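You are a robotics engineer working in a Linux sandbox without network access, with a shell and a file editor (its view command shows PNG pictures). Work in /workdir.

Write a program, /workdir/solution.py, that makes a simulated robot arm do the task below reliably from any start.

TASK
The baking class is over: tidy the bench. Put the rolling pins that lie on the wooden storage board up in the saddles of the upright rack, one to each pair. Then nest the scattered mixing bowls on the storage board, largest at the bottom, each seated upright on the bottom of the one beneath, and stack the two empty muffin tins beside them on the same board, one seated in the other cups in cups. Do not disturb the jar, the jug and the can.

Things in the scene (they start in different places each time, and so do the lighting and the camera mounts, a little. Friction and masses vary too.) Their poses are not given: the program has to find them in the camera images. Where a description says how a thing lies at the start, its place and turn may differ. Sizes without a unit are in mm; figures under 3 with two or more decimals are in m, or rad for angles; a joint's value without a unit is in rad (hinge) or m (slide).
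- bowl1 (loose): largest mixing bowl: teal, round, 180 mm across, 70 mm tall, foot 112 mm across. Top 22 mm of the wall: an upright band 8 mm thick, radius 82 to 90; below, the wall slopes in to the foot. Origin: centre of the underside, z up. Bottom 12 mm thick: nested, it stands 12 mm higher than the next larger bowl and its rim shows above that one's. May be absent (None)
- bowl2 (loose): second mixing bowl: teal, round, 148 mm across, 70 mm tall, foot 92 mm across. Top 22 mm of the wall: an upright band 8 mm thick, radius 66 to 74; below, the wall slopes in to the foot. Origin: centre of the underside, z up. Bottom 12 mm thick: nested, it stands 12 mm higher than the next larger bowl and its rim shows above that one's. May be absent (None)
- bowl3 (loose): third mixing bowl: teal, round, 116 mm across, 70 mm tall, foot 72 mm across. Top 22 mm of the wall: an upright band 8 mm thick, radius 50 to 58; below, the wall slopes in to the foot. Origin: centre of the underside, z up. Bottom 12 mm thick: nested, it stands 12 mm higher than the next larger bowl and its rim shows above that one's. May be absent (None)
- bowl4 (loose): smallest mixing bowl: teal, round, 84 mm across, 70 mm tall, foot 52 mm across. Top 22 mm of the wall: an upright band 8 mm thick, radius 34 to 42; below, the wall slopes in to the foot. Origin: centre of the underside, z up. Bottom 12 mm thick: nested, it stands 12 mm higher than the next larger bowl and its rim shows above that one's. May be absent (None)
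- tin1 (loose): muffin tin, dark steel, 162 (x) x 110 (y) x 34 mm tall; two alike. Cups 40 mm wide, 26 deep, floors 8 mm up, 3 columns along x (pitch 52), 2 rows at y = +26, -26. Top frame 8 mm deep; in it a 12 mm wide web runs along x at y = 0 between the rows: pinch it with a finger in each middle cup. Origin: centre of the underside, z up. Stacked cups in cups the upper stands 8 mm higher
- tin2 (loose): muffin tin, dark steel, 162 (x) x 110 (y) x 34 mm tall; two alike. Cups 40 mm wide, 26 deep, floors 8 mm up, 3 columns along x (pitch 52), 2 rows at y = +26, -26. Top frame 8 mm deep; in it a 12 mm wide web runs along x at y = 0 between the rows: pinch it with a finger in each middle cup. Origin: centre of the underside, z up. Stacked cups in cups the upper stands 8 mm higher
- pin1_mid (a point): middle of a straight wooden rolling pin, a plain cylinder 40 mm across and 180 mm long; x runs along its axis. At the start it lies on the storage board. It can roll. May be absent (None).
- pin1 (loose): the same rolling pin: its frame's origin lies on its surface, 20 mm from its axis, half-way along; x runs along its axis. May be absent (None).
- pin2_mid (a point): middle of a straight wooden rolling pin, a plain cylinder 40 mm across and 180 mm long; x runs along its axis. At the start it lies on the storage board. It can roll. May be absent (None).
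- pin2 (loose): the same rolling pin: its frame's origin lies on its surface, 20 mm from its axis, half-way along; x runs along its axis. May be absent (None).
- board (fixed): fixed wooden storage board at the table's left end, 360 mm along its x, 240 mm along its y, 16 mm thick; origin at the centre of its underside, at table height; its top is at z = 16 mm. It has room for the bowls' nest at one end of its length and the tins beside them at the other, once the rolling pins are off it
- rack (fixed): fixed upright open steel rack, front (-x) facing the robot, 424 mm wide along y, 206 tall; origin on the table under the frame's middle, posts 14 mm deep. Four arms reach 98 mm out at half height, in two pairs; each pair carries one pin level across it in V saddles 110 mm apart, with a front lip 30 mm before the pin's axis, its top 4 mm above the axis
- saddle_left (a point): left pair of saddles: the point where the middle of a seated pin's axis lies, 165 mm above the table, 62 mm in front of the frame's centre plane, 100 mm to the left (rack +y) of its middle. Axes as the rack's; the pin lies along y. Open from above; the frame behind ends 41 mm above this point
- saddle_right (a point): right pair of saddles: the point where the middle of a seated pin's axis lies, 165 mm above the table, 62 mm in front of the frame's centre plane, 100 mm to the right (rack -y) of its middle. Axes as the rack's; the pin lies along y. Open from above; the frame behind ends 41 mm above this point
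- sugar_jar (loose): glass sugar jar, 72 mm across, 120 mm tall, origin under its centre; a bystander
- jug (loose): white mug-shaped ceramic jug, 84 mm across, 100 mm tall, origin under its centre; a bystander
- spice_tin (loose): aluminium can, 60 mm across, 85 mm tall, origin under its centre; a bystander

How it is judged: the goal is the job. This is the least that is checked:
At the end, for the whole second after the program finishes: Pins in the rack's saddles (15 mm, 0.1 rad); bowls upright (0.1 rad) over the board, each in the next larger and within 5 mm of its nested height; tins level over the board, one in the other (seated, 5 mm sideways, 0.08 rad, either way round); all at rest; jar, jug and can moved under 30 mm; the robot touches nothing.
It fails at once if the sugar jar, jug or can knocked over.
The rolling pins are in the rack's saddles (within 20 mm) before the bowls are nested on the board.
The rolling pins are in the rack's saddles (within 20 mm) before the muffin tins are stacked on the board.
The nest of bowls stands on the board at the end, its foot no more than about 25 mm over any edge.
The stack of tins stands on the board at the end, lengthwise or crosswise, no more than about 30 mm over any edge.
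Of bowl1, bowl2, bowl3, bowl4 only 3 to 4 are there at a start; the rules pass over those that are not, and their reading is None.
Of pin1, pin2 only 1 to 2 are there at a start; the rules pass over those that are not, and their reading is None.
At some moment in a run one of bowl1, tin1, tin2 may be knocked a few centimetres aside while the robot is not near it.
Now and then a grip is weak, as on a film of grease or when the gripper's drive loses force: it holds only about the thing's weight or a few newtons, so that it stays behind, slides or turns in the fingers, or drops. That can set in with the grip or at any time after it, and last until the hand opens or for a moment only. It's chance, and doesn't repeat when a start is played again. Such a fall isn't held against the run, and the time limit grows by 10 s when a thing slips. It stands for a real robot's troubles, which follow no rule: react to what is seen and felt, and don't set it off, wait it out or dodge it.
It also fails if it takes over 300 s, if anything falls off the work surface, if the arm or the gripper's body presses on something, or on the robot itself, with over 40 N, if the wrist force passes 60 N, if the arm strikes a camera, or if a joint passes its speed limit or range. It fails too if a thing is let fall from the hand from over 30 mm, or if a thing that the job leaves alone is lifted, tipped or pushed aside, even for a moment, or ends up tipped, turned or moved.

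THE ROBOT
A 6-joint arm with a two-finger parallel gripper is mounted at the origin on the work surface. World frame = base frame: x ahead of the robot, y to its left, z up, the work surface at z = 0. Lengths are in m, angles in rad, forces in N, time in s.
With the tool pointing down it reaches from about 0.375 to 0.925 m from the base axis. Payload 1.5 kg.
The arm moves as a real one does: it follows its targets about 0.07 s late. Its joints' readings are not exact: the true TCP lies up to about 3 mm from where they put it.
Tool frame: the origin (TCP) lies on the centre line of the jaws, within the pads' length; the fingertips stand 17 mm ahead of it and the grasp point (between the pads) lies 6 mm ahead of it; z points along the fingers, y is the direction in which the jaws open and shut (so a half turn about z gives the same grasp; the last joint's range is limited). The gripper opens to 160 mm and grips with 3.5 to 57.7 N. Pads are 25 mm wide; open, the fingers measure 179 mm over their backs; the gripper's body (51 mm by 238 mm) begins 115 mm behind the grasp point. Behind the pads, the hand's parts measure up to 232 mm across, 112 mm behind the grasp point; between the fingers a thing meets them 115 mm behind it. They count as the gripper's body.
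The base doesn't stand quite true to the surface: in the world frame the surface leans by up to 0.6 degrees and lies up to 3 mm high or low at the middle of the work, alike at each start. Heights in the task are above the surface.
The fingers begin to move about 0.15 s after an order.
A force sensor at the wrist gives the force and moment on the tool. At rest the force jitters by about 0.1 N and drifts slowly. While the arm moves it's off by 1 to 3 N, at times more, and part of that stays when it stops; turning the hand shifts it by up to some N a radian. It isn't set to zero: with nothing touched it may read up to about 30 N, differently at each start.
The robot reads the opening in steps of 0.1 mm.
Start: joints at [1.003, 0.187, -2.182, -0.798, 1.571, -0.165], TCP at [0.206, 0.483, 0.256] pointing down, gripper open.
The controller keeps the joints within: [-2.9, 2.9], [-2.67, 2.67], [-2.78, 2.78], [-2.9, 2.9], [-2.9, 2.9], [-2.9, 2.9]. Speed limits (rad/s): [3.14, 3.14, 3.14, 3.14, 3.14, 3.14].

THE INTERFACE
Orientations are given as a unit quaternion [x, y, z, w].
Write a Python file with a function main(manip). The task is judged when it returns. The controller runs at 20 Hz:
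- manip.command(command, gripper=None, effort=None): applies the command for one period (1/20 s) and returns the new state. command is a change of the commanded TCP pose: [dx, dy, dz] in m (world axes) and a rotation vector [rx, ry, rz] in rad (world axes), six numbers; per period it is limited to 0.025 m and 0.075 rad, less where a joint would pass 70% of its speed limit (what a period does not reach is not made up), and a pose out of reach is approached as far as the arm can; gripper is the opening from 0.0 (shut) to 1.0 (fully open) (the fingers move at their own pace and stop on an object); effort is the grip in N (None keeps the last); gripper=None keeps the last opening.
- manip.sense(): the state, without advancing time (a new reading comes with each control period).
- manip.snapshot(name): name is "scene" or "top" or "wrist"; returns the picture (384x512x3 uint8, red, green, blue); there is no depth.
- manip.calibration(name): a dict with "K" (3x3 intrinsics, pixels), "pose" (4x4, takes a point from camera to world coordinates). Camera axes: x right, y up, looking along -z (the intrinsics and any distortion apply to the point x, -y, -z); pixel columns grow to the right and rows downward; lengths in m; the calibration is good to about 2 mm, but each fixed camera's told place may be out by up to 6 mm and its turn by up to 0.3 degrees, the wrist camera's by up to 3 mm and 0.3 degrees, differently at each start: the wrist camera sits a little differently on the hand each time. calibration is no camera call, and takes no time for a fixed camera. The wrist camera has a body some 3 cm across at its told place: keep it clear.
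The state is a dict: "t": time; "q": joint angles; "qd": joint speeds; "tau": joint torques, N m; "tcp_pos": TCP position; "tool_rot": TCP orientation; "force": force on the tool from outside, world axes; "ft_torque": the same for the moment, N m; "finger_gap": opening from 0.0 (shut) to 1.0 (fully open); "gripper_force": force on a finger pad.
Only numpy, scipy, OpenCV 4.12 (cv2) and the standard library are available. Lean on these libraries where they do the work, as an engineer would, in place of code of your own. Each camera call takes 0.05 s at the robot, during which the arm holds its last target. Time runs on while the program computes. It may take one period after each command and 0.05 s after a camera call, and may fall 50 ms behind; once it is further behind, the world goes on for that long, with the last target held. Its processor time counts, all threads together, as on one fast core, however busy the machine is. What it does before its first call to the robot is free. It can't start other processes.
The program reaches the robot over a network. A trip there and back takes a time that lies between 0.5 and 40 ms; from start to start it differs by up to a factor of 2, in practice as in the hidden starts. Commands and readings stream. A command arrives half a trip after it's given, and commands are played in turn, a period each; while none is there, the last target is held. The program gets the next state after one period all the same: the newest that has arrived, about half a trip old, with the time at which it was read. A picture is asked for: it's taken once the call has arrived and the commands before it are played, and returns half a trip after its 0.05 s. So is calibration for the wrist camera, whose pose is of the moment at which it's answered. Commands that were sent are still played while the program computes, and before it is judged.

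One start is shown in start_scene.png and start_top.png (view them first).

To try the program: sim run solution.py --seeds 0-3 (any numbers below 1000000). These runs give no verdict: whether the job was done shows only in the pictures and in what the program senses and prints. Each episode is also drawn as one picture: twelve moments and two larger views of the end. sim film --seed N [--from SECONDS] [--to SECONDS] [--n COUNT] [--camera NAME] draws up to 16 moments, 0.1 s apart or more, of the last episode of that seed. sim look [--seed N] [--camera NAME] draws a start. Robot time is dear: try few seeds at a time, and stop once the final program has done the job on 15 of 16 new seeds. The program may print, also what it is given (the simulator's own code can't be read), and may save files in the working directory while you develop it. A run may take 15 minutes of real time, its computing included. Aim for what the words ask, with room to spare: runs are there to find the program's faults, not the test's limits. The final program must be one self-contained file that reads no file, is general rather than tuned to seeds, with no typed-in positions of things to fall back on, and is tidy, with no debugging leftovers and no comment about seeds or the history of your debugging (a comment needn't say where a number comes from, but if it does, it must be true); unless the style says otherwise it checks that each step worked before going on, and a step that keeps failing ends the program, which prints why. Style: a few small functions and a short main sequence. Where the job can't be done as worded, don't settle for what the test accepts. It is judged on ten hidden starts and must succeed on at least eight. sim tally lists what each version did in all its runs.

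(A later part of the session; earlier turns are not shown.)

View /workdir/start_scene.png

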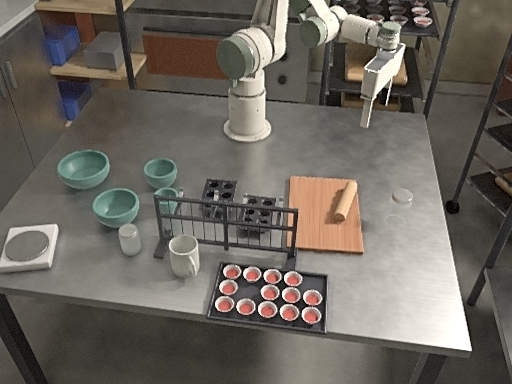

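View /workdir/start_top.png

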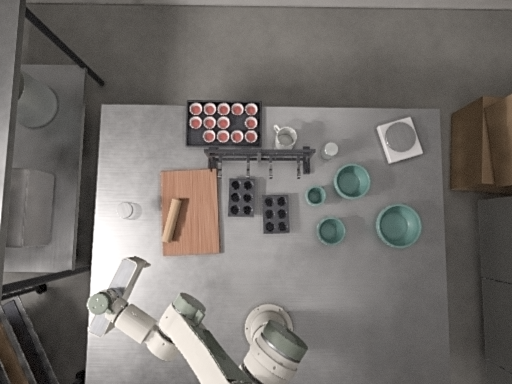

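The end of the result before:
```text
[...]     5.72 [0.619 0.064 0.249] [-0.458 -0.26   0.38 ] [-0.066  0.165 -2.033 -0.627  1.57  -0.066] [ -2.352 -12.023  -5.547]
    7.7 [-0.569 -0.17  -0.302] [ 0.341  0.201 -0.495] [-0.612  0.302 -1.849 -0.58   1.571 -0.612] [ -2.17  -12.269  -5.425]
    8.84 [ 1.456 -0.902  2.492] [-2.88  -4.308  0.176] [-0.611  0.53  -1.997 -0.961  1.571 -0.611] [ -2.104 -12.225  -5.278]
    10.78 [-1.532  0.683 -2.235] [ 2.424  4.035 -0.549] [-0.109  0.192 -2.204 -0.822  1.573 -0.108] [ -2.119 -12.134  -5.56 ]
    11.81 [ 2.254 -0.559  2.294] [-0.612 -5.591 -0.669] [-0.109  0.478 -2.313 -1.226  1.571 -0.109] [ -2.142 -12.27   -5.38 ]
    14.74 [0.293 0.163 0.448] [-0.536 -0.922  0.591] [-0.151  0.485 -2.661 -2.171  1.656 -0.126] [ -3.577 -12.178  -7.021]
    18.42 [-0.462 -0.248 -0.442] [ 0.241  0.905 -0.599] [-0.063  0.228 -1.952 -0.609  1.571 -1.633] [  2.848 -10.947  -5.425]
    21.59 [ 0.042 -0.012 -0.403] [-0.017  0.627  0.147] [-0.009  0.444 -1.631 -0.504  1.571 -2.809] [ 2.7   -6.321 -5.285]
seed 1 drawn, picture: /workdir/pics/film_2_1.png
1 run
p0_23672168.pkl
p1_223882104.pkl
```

```bash
cd /workdir; cat > show.py <<'E'
import pickle,sys,cv2,numpy as np
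def sheet(ims,cols,f=1.0,out='m.png'):
    ims=[cv2.resize(np.ascontiguousarray(i[...,::-1]),None,fx=f,fy=f,interpolation=cv2.INTER_CUBIC) for i in ims]
    while len(ims)%cols: ims.append(ims[0]*0)
    cv2.imwrite(out,np.vstack([np.hstack(ims[k:k+cols]) for k in range(0,len(ims),cols)]))
E
python3 -c "
from show import *
sh,log=pickle.load(open('d/p1_223882104.pkl','rb'))
sheet([s[1] for s in sh[3:]],3,1.3)
from scipy.spatial.transform import Rotation as R
np.set_printoptions(precision=4,suppress=True,linewidth=200)
for n,im,c,s in sh:
  if n=='wrist':
    T=np.eye(4);T[:3,:3]=R.from_quat(s['tool_rot']).as_matrix();T[:3,3]=s['tcp_pos']
    print((np.linalg.inv(T)@c['pose'])[:3].ravel())
"
```

View /workdir/m.png

```text
[ 0.0001  0.9747  0.2236  0.0709  1.      0.0001 -0.0008 -0.0052 -0.0008  0.2236 -0.9747 -0.1818]
[ 0.0001  0.9747  0.2236  0.0709  1.      0.0001 -0.0008 -0.0052 -0.0008  0.2236 -0.9747 -0.1818]
[ 0.0001  0.9747  0.2236  0.0709  1.      0.0001 -0.0008 -0.0052 -0.0008  0.2236 -0.9747 -0.1818]
[ 0.0001  0.9747  0.2236  0.0709  1.      0.0001 -0.0008 -0.0052 -0.0008  0.2236 -0.9747 -0.1818]
[ 0.0001  0.9747  0.2236  0.0709  1.      0.0001 -0.0008 -0.0052 -0.0008  0.2236 -0.9747 -0.1818]
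[ 0.0001  0.9747  0.2236  0.0709  1.      0.0001 -0.0008 -0.0052 -0.0008  0.2236 -0.9747 -0.1818]
[ 0.0001  0.9747  0.2236  0.0709  1.      0.0001 -0.0008 -0.0052 -0.0008  0.2236 -0.9747 -0.1818]
[ 0.0001  0.9747  0.2236  0.0709  1.      0.0001 -0.0008 -0.0052 -0.0008  0.2236 -0.9747 -0.1818]
[ 0.0001  0.9747  0.2236  0.0709  1.      0.0001 -0.0008 -0.0052 -0.0008  0.2236 -0.9747 -0.1818]
[ 0.0001  0.9747  0.2236  0.0709  1.      0.0001 -0.0008 -0.0052 -0.0008  0.2236 -0.9747 -0.1818]
[ 0.0001  0.9747  0.2236  0.0709  1.      0.0001 -0.0008 -0.0052 -0.0008  0.2236 -0.9747 -0.1818]
[ 0.0001  0.9747  0.2236  0.0709  1.      0.0001 -0.0008 -0.0052 -0.0008  0.2236 -0.9747 -0.1818]
```

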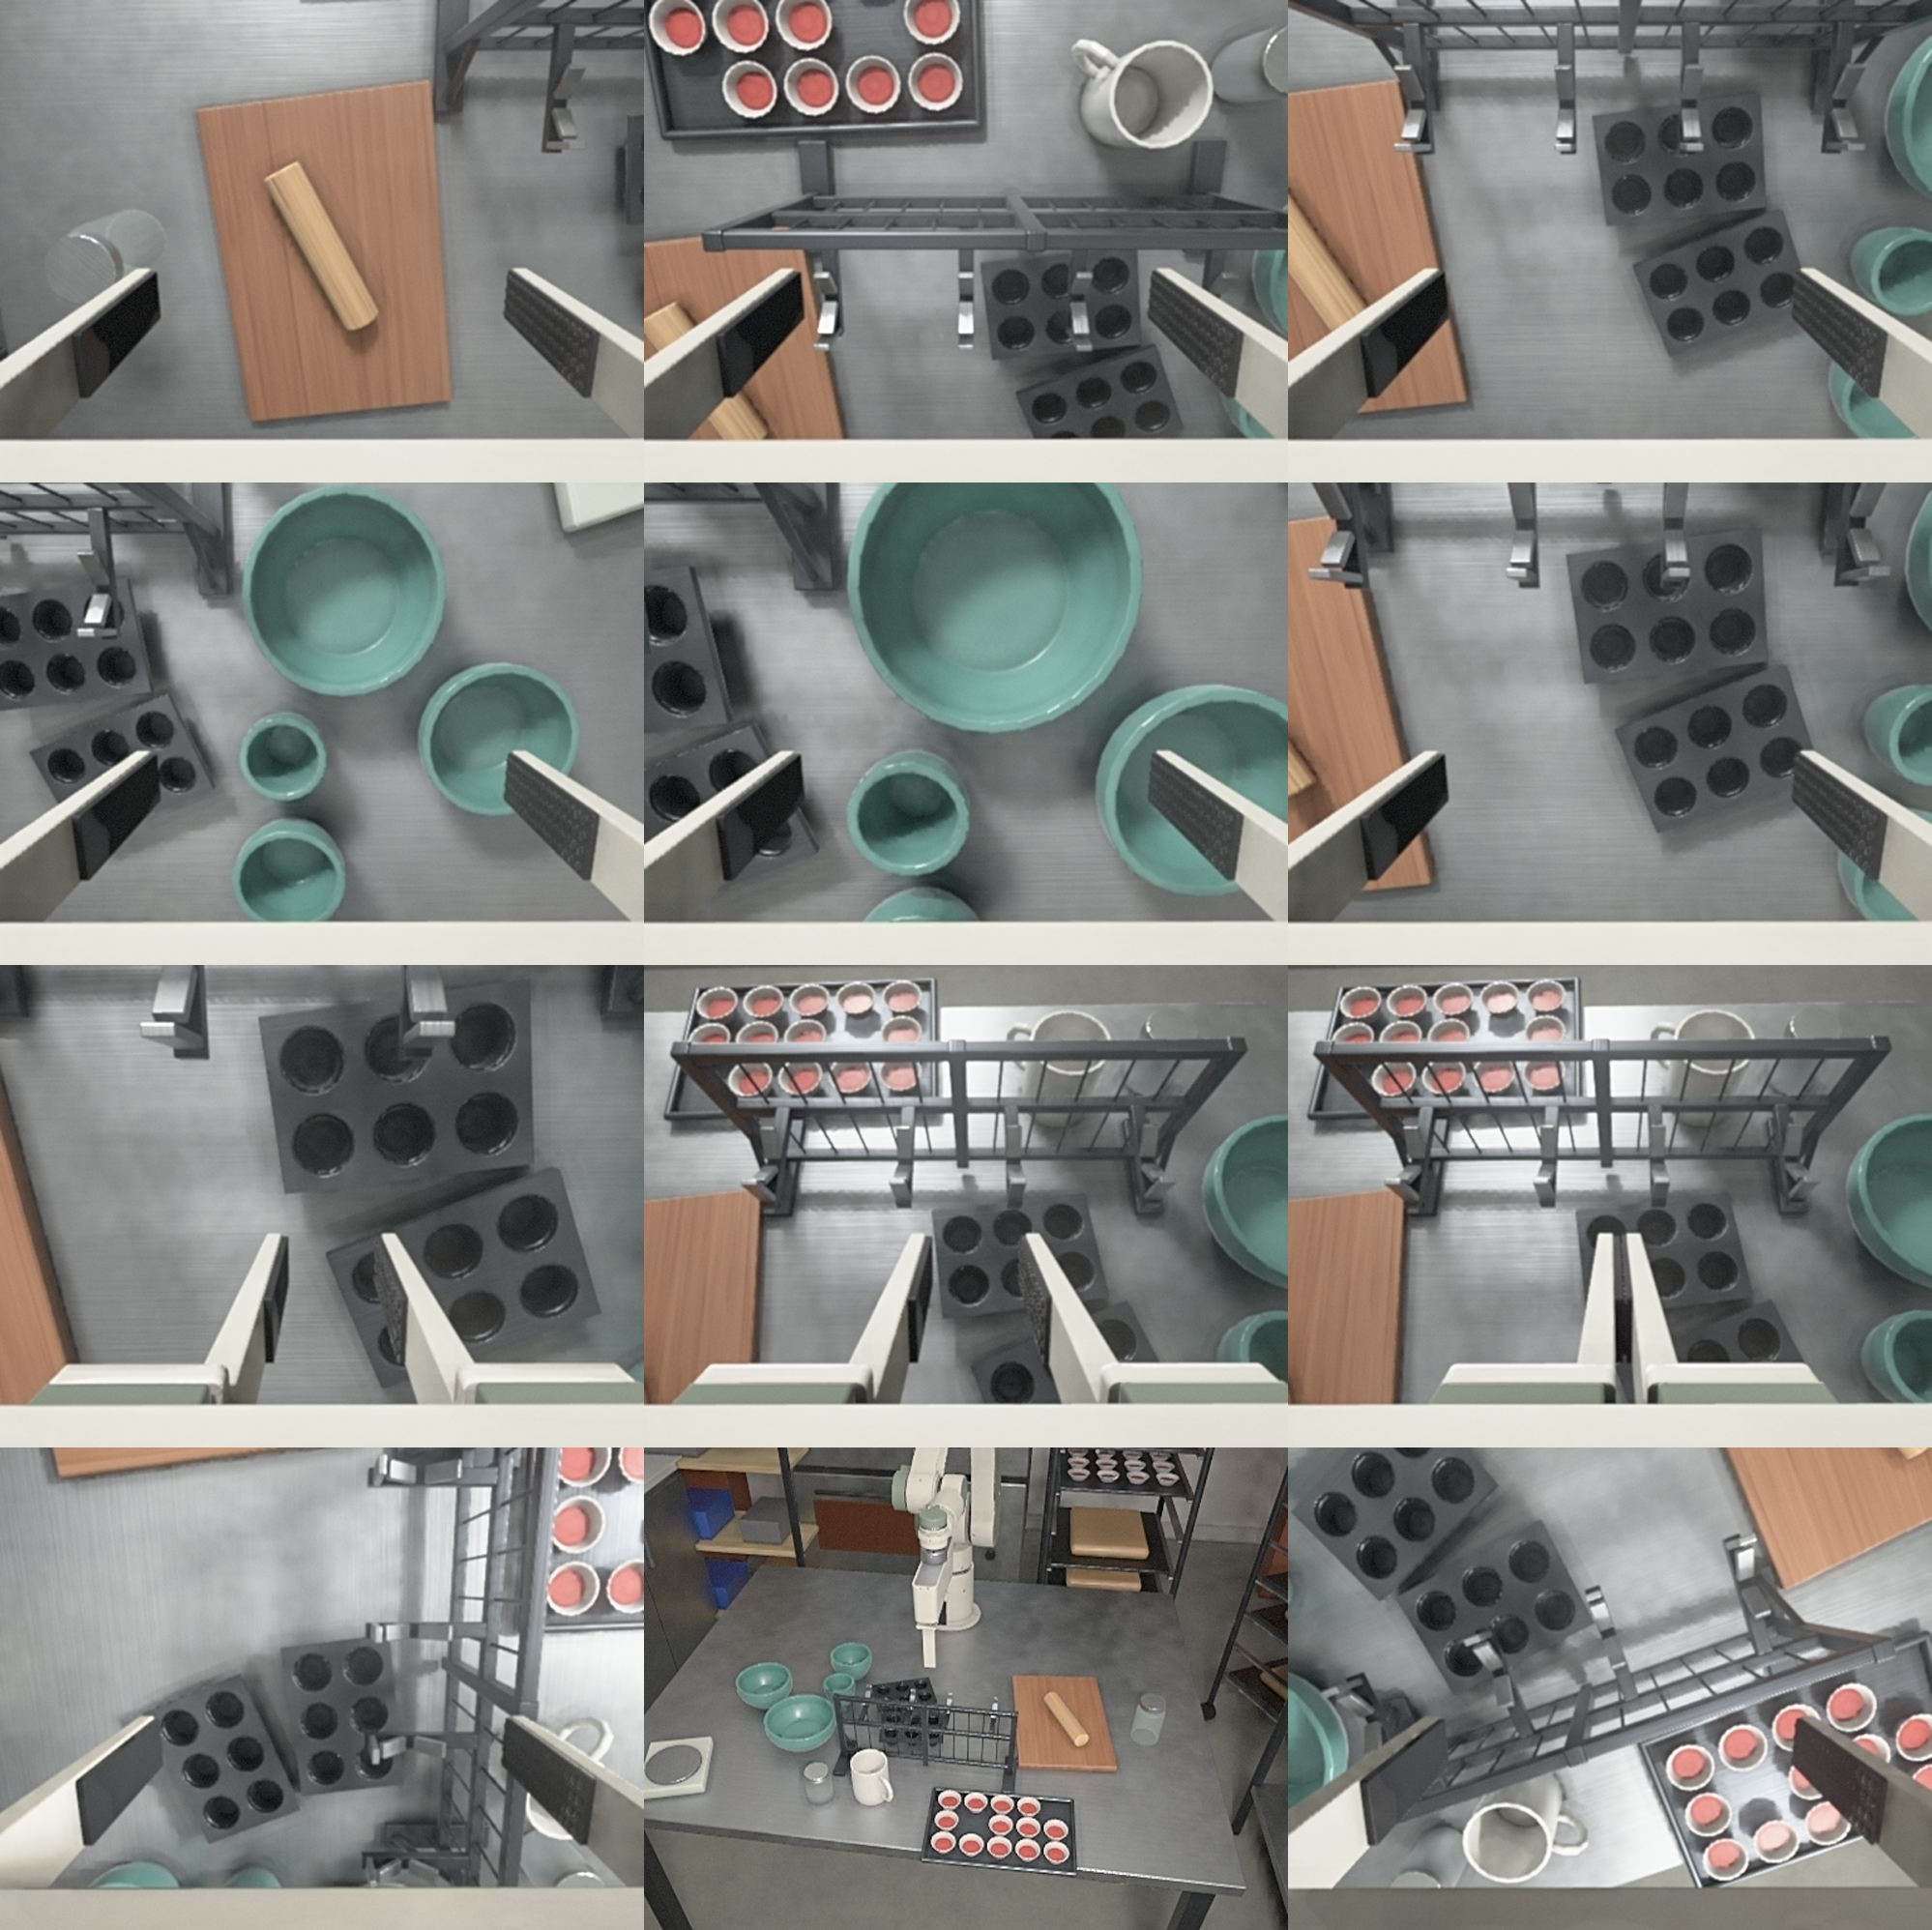

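```bash
cd /workdir; python3 -c "import matplotlib; print(matplotlib.__version__)"; cat > an1.py <<'E'
from show import *
from scipy.spatial.transform import Rotation as R
from scipy.optimize import least_squares
np.set_printoptions(precision=4,suppress=True,linewidth=200)
sh,log=pickle.load(open('d/p1_223882104.pkl','rb'))
C=np.array([l[0] for l in log]);P=np.array([l[1]['tcp_pos'] for l in log]);Q=np.array([l[1]['q'] for l in log]);t=np.array([l[1]['t'] for l in log])
F=np.array([l[1]['force'] for l in log])
cmd=np.array([.206,.483,.256])+np.cumsum(C[:,:3],0)
for i in list(range(0,6))+list(range(30,50))+list(range(140,270,1)): print(i,round(t[i],3),C[i,:3]*1000,(P[i]-cmd[i])*1000,F[i].round(1),round(log[i][1]['finger_gap'],3))
def fk(q,a):
    d1,a2,a3,d4,d5,d6=a[:6]
    th2=q[:,1];th3=q[:,1]-q[:,2];th4=th3+q[:,3]
    r=a2*np.sin(th2)+a3*np.sin(th3)+d5*np.sin(th4)+a[6];z=d1+a2*np.cos(th2)+a3*np.cos(th3)+d5*np.cos(th4)
    return np.c_[r*np.cos(q[:,0])-d4*np.sin(q[:,0]),r*np.sin(q[:,0])+d4*np.cos(q[:,0]),z]
Z=R.from_quat([l[1]['tool_rot'] for l in log]).as_matrix()[:,:,2]
f=least_squares(lambda a:(fk(Q,a)+a[5]*Z-P).ravel(),[.2,.4,.4,.1,.1,.3,0]);print(f.x,abs(f.fun).max())
E
python3 an1.py; python3 -c "
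from show import *
sh,log=pickle.load(open('d/p1_223882104.pkl','rb'))
sheet([sh[4][1][100:300],sh[5][1][:200],sh[10][1][40:240]],1,3.4)"
```

View /workdir/m.png

```text
0 0.033 [0. 0. 0.] [-1.2701 -1.7204 -4.516 ] [  1.9 -11.9  -5.4] 1.0
1 0.083 [0. 0. 0.] [-1.2681 -1.7127 -4.5099] [  1.9 -11.8  -5.5] 1.0
2 0.133 [0. 0. 0.] [-1.2601 -1.7076 -4.5019] [  1.9 -11.9  -5.5] 1.0
3 0.183 [0. 0. 0.] [-1.2617 -1.7052 -4.5009] [  2.  -11.8  -5.4] 1.0
4 0.55 [ 0.9904 -0.3193  0.1391] [-2.2442 -1.3752 -4.6304] [  1.9 -11.9  -5.3] 1.0
5 0.6 [ 2.887  -0.9306  0.4056] [-5.1321 -0.438  -5.0316] [  1.8 -12.   -5.4] 1.0
30 1.85 [ 9.2089 -2.9685  1.2936] [-20.9982   5.3174  -5.1123] [ -0.7 -12.1  -3.6] 1.0
31 1.9 [ 7.8181 -2.5202  1.0983] [-18.0991   4.3203  -4.8581] [ -0.9 -12.1  -4.6] 1.0
32 1.95 [ 6.3009 -2.0311  0.8851] [-14.9211   3.2318  -4.5636] [ -0.3 -11.9  -5.8] 1.0
33 2.0 [ 4.6572 -1.5012  0.6542] [-11.4705   2.0645  -4.2162] [ -1.2 -12.3  -5.7] 1.0
34 2.05 [ 2.887  -0.9306  0.4056] [-7.7405  0.8107 -3.8154] [ -1.3 -12.2  -5.2] 1.0
35 2.1 [ 0.9904 -0.3193  0.1391] [-3.8073 -0.4545 -3.292 ] [ -1.  -12.4  -5.4] 1.0
36 2.15 [0. 0. 0.] [-0.7912 -1.2413 -2.6578] [ -1.1 -12.   -5.6] 1.0
37 2.2 [0. 0. 0.] [ 0.3355 -1.3005 -2.0989] [ -1.2 -12.3  -5.7] 1.0
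38 2.25 [0. 0. 0.] [ 0.0407 -0.8366 -1.7838] [ -2.2 -11.9  -5.4] 1.0
39 2.3 [0. 0. 0.] [-0.1644 -0.6834 -1.7671] [ -2.1 -11.6  -5.7] 1.0
40 2.35 [0. 0. 0.] [-0.1292 -0.8771 -1.6332] [ -2.1 -12.4  -5.8] 1.0
41 2.4 [0. 0. 0.] [-0.1721 -0.547  -1.2119] [ -2.3 -12.   -5.2] 1.0
42 2.45 [0. 0. 0.] [-0.303  -0.34   -0.9523] [ -2.3 -11.9  -5.4] 1.0
43 2.5 [0. 0. 0.] [-0.366  -0.3076 -0.8963] [ -2.2 -12.   -5.6] 1.0
44 2.683 [ 0.5197 -1.0156 -0.0126] [-0.9888  0.8594 -0.7925] [ -2.1 -12.   -5.6] 1.0
45 2.733 [ 1.5101 -2.9511 -0.0365] [-2.5095  3.8201 -0.7531] [ -2.4 -11.9  -5.7] 1.0
46 2.783 [ 2.4271 -4.7433 -0.0587] [-4.9191  8.4953 -0.6275] [ -2.7 -11.   -5.4] 1.0
47 2.833 [ 3.2708 -6.3921 -0.0791] [-7.3657 13.3866 -0.3163] [ -3.1 -10.1  -5.4] 1.0
48 2.883 [ 4.0411 -7.8976 -0.0977] [-9.046  16.9109 -0.0695] [ -3.3 -10.4  -5.1] 1.0
49 2.933 [ 4.738  -9.2596 -0.1145] [-10.3774  19.6519  -0.0474] [ -3.1 -11.1  -4.8] 1.0
140 7.892 [ 0.0112  0.0033 -2.5519] [-0.3055  0.2178  1.8226] [ -2.2 -12.1  -5.5] 1.0
141 7.942 [ 0.031   0.0093 -7.0553] [-0.3191  0.2018  8.8773] [ -2.3 -12.   -5.6] 1.0
142 7.992 [  0.0468   0.014  -10.658 ] [ 0.6473 -0.4596 19.6089] [ -2.8 -11.7  -3.6] 1.0
143 8.042 [  0.0586   0.0175 -13.3601] [ 2.6836 -1.7501 30.5414] [ -2.3 -12.1  -1.6] 1.0
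144 8.092 [  0.0665   0.0199 -15.1614] [ 3.3574 -2.246  37.0665] [ -2.1 -12.1  -1.9] 1.0
145 8.142 [  0.0705   0.0211 -16.0621] [ 2.6713 -1.7997 39.1056] [ -2.1 -12.1  -3.3] 1.0
146 8.192 [  0.0705   0.0211 -16.0621] [ 1.6976 -1.1533 38.5497] [ -2.5 -11.   -5.7] 1.0
147 8.242 [  0.0665   0.0199 -15.1614] [ 0.9672 -0.6877 36.2958] [ -2.7 -11.6  -6. ] 1.0
148 8.292 [  0.0586   0.0175 -13.3601] [ 0.4267 -0.3691 32.3584] [ -3.2 -11.5  -5.1] 1.0
149 8.342 [  0.0468   0.014  -10.658 ] [-0.0789 -0.0734 26.5175] [ -2.3 -12.7  -6.6] 1.0
150 8.392 [ 0.031   0.0093 -7.0553] [-0.6382  0.2625 18.6533] [ -2.1 -12.4  -6.4] 1.0
151 8.442 [ 0.0112  0.0033 -2.5519] [-1.2726  0.6451  8.7447] [ -2.4 -12.1  -7.8] 1.0
152 8.492 [0. 0. 0.] [-1.9451  1.0653 -0.3001] [ -1.8 -11.9  -8.6] 1.0
153 8.542 [0. 0. 0.] [-2.4588  1.3983 -4.9296] [ -2.7 -11.7  -8.9] 1.0
154 8.592 [0. 0. 0.] [-1.7655  1.0245 -4.4961] [ -2.9 -11.5  -7.8] 1.0
155 8.642 [0. 0. 0.] [ 0.2173 -0.1523 -1.2052] [ -2.  -12.2  -4.4] 1.0
156 8.692 [0. 0. 0.] [ 1.1169 -0.7286  0.8766] [ -2.  -12.4  -4.8] 1.0
157 8.742 [0. 0. 0.] [ 1.0844 -0.6658  1.4628] [ -2.3 -12.1  -5.4] 1.0
158 8.792 [0. 0. 0.] [ 1.1059 -0.6499  1.65  ] [ -2.2 -11.8  -5.5] 1.0
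159 8.842 [0. 0. 0.] [ 1.1403 -0.758   1.7069] [ -2.1 -12.2  -5.3] 1.0
160 9.025 [-0.1175  1.1613  0.2895] [ 0.8476 -1.6711  1.0213] [ -2.3 -12.2  -5.5] 1.0
161 9.075 [-0.341   3.3707  0.8403] [ 1.0069 -4.907  -0.0884] [ -2.2 -12.4  -5.5] 1.0
162 9.125 [-0.5474  5.4102  1.3488] [ 1.1172 -9.6991 -1.8083] [ -2.2 -13.2  -5.1] 1.0
163 9.175 [-0.7365  7.2797  1.8148] [  0.9065 -14.2678  -4.0906] [ -1.8 -13.8  -6. ] 1.0
164 9.225 [-0.9085  8.9792  2.2385] [  0.757  -17.8642  -5.9438] [ -1.5 -13.4  -6. ] 1.0
165 9.275 [-1.0632 10.5088  2.6199] [  0.9531 -20.9752  -6.986 ] [ -2.2 -12.9  -5.9] 1.0
166 9.325 [-1.2008 11.8684  2.9588] [  1.3684 -23.8343  -7.4549] [ -2.4 -13.2  -5.7] 1.0
167 9.375 [-1.3212 13.0581  3.2554] [  1.9161 -26.3452  -7.6045] [ -2.7 -13.8  -5.8] 1.0
168 9.425 [-1.4243 14.0778  3.5096] [  2.394  -28.4833  -7.7136] [ -2.3 -12.4  -5.7] 1.0
169 9.475 [-1.5103 14.9276  3.7215] [  2.8418 -30.3943  -7.8075] [ -2.6 -12.8  -6. ] 1.0
170 9.525 [-1.5791 15.6074  3.891 ] [  3.2934 -32.1114  -7.8003] [ -2.7 -12.7  -5.9] 1.0
171 9.575 [-1.6307 16.1173  4.0181] [  3.5125 -33.3601  -7.8905] [ -2.  -11.6  -4.5] 1.0
172 9.625 [-1.6651 16.4572  4.1028] [  3.5424 -34.1423  -8.0742] [ -2.4 -13.1  -4.9] 1.0
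173 9.675 [-1.6823 16.6271  4.1452] [  3.5379 -34.6094  -8.1411] [ -1.7 -12.6  -5.9] 1.0
174 9.725 [-1.6823 16.6271  4.1452] [  3.5369 -34.7284  -8.0683] [ -1.7 -13.   -5.9] 1.0
175 9.775 [-1.6651 16.4572  4.1028] [  3.5035 -34.4894  -7.9001] [ -2.3 -12.7  -4.7] 1.0
176 9.825 [-1.6307 16.1173  4.0181] [  3.4195 -33.884   -7.6493] [ -1.5 -11.8  -4.7] 1.0
177 9.875 [-1.5791 15.6074  3.891 ] [  3.2959 -32.9128  -7.3113] [ -1.8 -12.3  -4.7] 1.0
178 9.925 [-1.5103 14.9276  3.7215] [  3.1323 -31.5771  -6.8854] [ -2.5 -11.8  -5.8] 1.0
179 9.975 [-1.4243 14.0778  3.5096] [  2.9314 -29.8776  -6.3789] [ -2.5 -11.6  -5.8] 1.0
180 10.025 [-1.3212 13.0581  3.2554] [  2.6945 -27.8098  -5.7865] [ -1.9 -11.9  -5.4] 1.0
181 10.075 [-1.2008 11.8684  2.9588] [  2.4216 -25.3762  -5.115 ] [ -1.5 -11.6  -5.2] 1.0
182 10.125 [-1.0632 10.5088  2.6199] [  2.1159 -22.5758  -4.3567] [ -1.7 -11.6  -4.7] 1.0
183 10.175 [-0.9085  8.9792  2.2385] [  1.7752 -19.4056  -3.5196] [ -2.1 -10.9  -4.6] 1.0
184 10.225 [-0.7365  7.2797  1.8148] [  1.1489 -15.8398  -2.7901] [ -1.8 -11.5  -4.4] 1.0
185 10.275 [-0.5474  5.4102  1.3488] [  0.1647 -11.8251  -2.3036] [ -2.1 -12.   -5. ] 1.0
186 10.325 [-0.341   3.3707  0.8403] [-0.5139 -7.5473 -1.468 ] [ -1.9 -11.6  -5.1] 1.0
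187 10.375 [-0.1175  1.1613  0.2895] [-0.7447 -3.0925 -0.2779] [ -2.1 -10.8  -5. ] 1.0
188 10.425 [0. 0. 0.] [-0.692   0.2208  0.5939] [ -2.2 -10.9  -4.8] 1.0
189 10.475 [0. 0. 0.] [-0.5821  1.3817  0.754 ] [ -1.9 -11.1  -5.3] 1.0
190 10.525 [0. 0. 0.] [-0.5979  0.9125  0.5565] [ -2.4 -12.8  -5.4] 1.0
191 10.575 [0. 0. 0.] [-0.5002  0.8989  0.2987] [ -2.1 -11.7  -5.4] 1.0
192 10.625 [0. 0. 0.] [-0.5592  0.5261 -0.0821] [ -1.9 -12.2  -5.8] 1.0
193 10.675 [0. 0. 0.] [-0.5397  0.2047 -0.3782] [ -2.2 -12.2  -5.6] 1.0
194 10.725 [0. 0. 0.] [-0.4942  0.0718 -0.5016] [ -2.2 -12.1  -5.7] 1.0
195 10.775 [0. 0. 0.] [-0.3917 -0.0747 -0.5279] [ -2.1 -12.1  -5.6] 1.0
196 10.958 [ 0.0429 -0.0191 -3.0174] [-0.2732 -0.1543  2.5158] [ -2.  -11.9  -5.4] 1.0
197 11.008 [ 0.1164 -0.0519 -8.1902] [-0.2543 -0.1096 10.6763] [ -2.9 -12.3  -5.5] 1.0
198 11.058 [  0.1716  -0.0765 -12.0697] [ 1.3641 -0.0385 22.2572] [ -3.3 -11.9  -3.2] 1.0
199 11.108 [  0.2084  -0.0929 -14.6561] [ 3.9034 -0.259  33.0319] [ -2.  -12.2  -0.8] 1.0
200 11.158 [  0.2267  -0.1011 -15.9492] [ 4.6463 -0.3401 38.6755] [ -1.6 -12.4  -2.7] 1.0
201 11.208 [  0.2267  -0.1011 -15.9492] [ 3.6111 -0.2494 39.2073] [ -2.2 -12.   -3.4] 1.0
202 11.258 [  0.2084  -0.0929 -14.6561] [ 2.1899 -0.1659 36.2397] [ -1.7 -11.7  -4.7] 1.0
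203 11.308 [  0.1716  -0.0765 -12.0697] [ 0.9698 -0.1098 30.4957] [ -2.7 -10.8  -5.6] 1.0
204 11.358 [ 0.1164 -0.0519 -8.1902] [-0.0712 -0.0893 22.0168] [ -1.7 -11.6  -6.7] 1.0
205 11.408 [ 0.0429 -0.0191 -3.0174] [-1.0911 -0.0945 10.6915] [ -1.5 -11.9  -8.8] 1.0
206 11.458 [0. 0. 0.] [-2.2055 -0.1572 -0.0596] [ -1.8 -12.3  -8.6] 1.0
207 11.508 [0. 0. 0.] [-3.1531 -0.204  -5.8087] [ -2.4 -12.6  -9.3] 1.0
208 11.558 [0. 0. 0.] [-2.4505 -0.1648 -5.8258] [ -2.9 -12.3  -7.8] 1.0
209 11.608 [0. 0. 0.] [ 0.1091 -0.2203 -2.4227] [ -2.2 -11.9  -4.8] 1.0
210 11.658 [0. 0. 0.] [ 1.3719 -0.5307  0.0272] [ -1.9 -12.7  -4.5] 1.0
211 11.708 [0. 0. 0.] [ 1.4359 -0.4833  1.0049] [ -2.6 -12.3  -5.6] 1.0
212 11.758 [0. 0. 0.] [ 1.8083 -0.5058  1.6539] [ -1.9 -12.   -5.2] 1.0
213 11.808 [0. 0. 0.] [ 1.8628 -0.6339  1.7663] [ -2.1 -12.3  -5.4] 1.0
214 11.858 [0. 0. 0.] [ 1.4196 -0.4823  1.4115] [ -2.4 -12.   -5.6] 1.0
215 11.908 [0. 0. 0.] [ 1.0931 -0.491   1.2729] [ -2.4 -12.1  -5.5] 1.0
216 11.958 [0. 0. 0.] [ 0.9595 -0.4677  1.1972] [ -2.1 -12.2  -5.3] 1.0
217 12.008 [0. 0. 0.] [ 0.7555 -0.4273  0.9786] [ -2.  -12.4  -5.5] 0.998
218 12.058 [0. 0. 0.] [ 0.5839 -0.4354  0.7082] [ -2.1 -12.1  -5.4] 0.965
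219 12.108 [0. 0. 0.] [ 0.4166 -0.4089  0.4392] [ -2.2 -12.3  -5.7] 0.912
220 12.158 [0. 0. 0.] [ 0.2776 -0.3841  0.2044] [ -2.  -12.1  -5.5] 0.852
221 12.208 [0. 0. 0.] [ 0.1734 -0.3863  0.0249] [ -2.2 -12.1  -5.4] 0.79
222 12.258 [0. 0. 0.] [ 0.0999 -0.3668 -0.108 ] [ -2.2 -12.   -5.4] 0.727
223 12.308 [0. 0. 0.] [ 0.045  -0.2817 -0.2014] [ -2.1 -12.1  -5.5] 0.664
224 12.358 [0. 0. 0.] [-0.0001 -0.2034 -0.2679] [ -2.1 -12.   -5.4] 0.6
225 12.408 [0. 0. 0.] [-0.0328 -0.1551 -0.3163] [ -2.2 -12.2  -5.3] 0.537
226 12.458 [0. 0. 0.] [-0.0591 -0.1083 -0.3511] [ -2.3 -12.2  -5.4] 0.474
227 12.508 [0. 0. 0.] [-0.0729 -0.077  -0.3695] [ -2.2 -12.2  -5.3] 0.41
228 12.558 [0. 0. 0.] [-0.0888 -0.0552 -0.3907] [ -2.  -12.2  -5.4] 0.347
229 12.608 [0. 0. 0.] [-0.0983 -0.0376 -0.4008] [ -2.2 -12.1  -5.3] 0.288
230 12.658 [0. 0. 0.] [-0.1056 -0.0293 -0.409 ] [ -2.3 -12.2  -5.3] 0.264
231 12.708 [0. 0. 0.] [-0.1111 -0.024  -0.4155] [ -2.1 -12.2  -5.1] 0.255
232 12.758 [0. 0. 0.] [-0.1147 -0.0188 -0.4171] [ -2.2 -12.   -5.3] 0.251
233 12.808 [0. 0. 0.] [-0.1165 -0.0169 -0.4208] [ -2.2 -12.1  -5.2] 0.251
234 12.858 [0. 0. 0.] [-0.1596 -0.01   -0.4546] [ -2.3 -12.1  -5.2] 0.25
235 12.908 [0. 0. 0.] [-0.1906 -0.0068 -0.48  ] [ -2.2 -12.1  -5.4] 0.25
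236 12.958 [0. 0. 0.] [-0.183  -0.0075 -0.4742] [ -2.1 -12.2  -5.2] 0.25
237 13.008 [0. 0. 0.] [-0.1759 -0.0084 -0.4689] [ -2.2 -12.2  -5.3] 0.25
238 13.058 [0. 0. 0.] [-0.192  -0.0061 -0.4827] [ -2.3 -12.2  -5.3] 0.25
239 13.242 [-0.0011 -0.0004  0.7707] [-0.1889 -0.0071 -1.2501] [ -2.2 -12.3  -5.2] 0.25
240 13.292 [-0.0032 -0.0011  2.22  ] [-0.2083 -0.0037 -3.4704] [ -1.9 -12.   -5.2] 0.25
241 13.342 [-0.005  -0.0017  3.5314] [-0.4501 -0.0034 -6.8978] [ -1.4 -12.1  -6.1] 0.25
242 13.392 [-0.0067 -0.0023  4.7047] [ -0.5805   0.102  -10.1616] [ -1.9 -12.   -7.1] 0.25
243 13.442 [-0.0082 -0.0028  5.7399] [ -0.364    0.5809 -12.4636] [ -2.4 -12.5  -6.5] 0.25
244 13.492 [-0.0095 -0.0033  6.6371] [ -0.2569   0.8306 -14.4262] [ -2.5 -12.3  -6.2] 0.25
245 13.542 [-0.0106 -0.0036  7.3963] [ -0.2865   0.8404 -16.1583] [ -2.4 -12.2  -6.1] 0.25
246 13.592 [-0.0114 -0.0039  8.0175] [ -0.2534   0.9544 -17.4978] [ -2.5 -12.7  -6.5] 0.25
247 13.642 [-0.0121 -0.0042  8.5006] [ -0.1998   0.9575 -18.5127] [ -2.  -12.1  -6.6] 0.25
248 13.692 [-0.0126 -0.0043  8.8457] [ -0.156    0.9667 -19.238 ] [ -2.  -12.6  -6.7] 0.25
249 13.742 [-0.0129 -0.0044  9.0527] [ -0.11     0.9777 -19.6666] [ -1.9 -12.5  -5.6] 0.25
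250 13.792 [-0.013  -0.0045  9.1217] [ -0.0672   0.9721 -19.8132] [ -2.3 -12.5  -6.1] 0.25
251 13.842 [-0.0129 -0.0044  9.0527] [ -0.0282   0.9681 -19.681 ] [ -2.5 -12.2  -7. ] 0.25
252 13.892 [-0.0126 -0.0043  8.8457] [  0.0041   0.9557 -19.2831] [ -2.8 -13.1  -6.3] 0.25
253 13.942 [-0.0121 -0.0042  8.5006] [  0.0186   0.892  -18.4305] [ -3.4 -11.8  -6.5] 0.25
254 13.992 [-0.0114 -0.0039  8.0175] [  0.2224   0.9207 -17.009 ] [ -2.8 -12.   -5.8] 0.25
255 14.042 [-0.0106 -0.0036  7.3963] [  0.2595   0.8497 -15.7345] [ -3.2 -12.7  -5.6] 0.25
256 14.092 [-0.0095 -0.0033  6.6371] [  0.2476   0.814  -14.3288] [ -3.2 -12.   -6. ] 0.25
257 14.142 [-0.0082 -0.0028  5.7399] [  0.2533   0.7775 -12.6676] [ -3.5 -11.9  -6.1] 0.25
258 14.192 [-0.0067 -0.0023  4.7047] [  0.2545   0.7151 -10.7718] [ -2.7 -12.6  -5.1] 0.25
259 14.242 [-0.005  -0.0017  3.5314] [ 0.2613  0.6673 -8.6031] [ -3.9 -12.2  -5.6] 0.25
260 14.292 [-0.0032 -0.0011  2.22  ] [ 0.2651  0.6146 -6.1612] [ -3.9 -11.7  -6. ] 0.25
261 14.342 [-0.0011 -0.0004  0.7707] [ 0.2631  0.5632 -3.4405] [ -4.2 -12.   -6. ] 0.25
262 14.392 [0. 0. 0.] [ 0.2492  0.5201 -1.239 ] [ -4.  -12.1  -6.3] 0.25
263 14.442 [0. 0. 0.] [ 0.232   0.527  -0.3593] [ -4.  -11.9  -7.1] 0.25
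264 14.492 [0. 0. 0.] [ 0.2533  0.5045 -0.1802] [ -3.5 -12.   -7.2] 0.25
265 14.542 [0. 0. 0.] [0.3374 0.475  0.0281] [ -3.4 -11.9  -6.9] 0.25
266 14.592 [0. 0. 0.] [0.3328 0.4077 0.0203] [ -3.4 -12.   -7.3] 0.25
267 14.642 [0. 0. 0.] [0.2916 0.2959 0.0467] [ -3.5 -12.   -7.1] 0.25
268 14.692 [0. 0. 0.] [0.1971 0.2517 0.0259] [ -3.4 -12.1  -7.3] 0.25
269 14.742 [0. 0. 0.] [ 0.1012  0.1573 -0.0343] [ -3.6 -12.2  -7. ] 0.25
[0.3396 0.4205 0.3339 0.0863 0.2065 0.2582 0.    ] 5.551115123125783e-16
Traceback (most recent call last):
  File "<string>", line 1, in <module>
    import matplotlib; print(matplotlib.__version__)
    ^^^^^^^^^^^^^^^^^
ModuleNotFoundError: No module named 'matplotlib'
```

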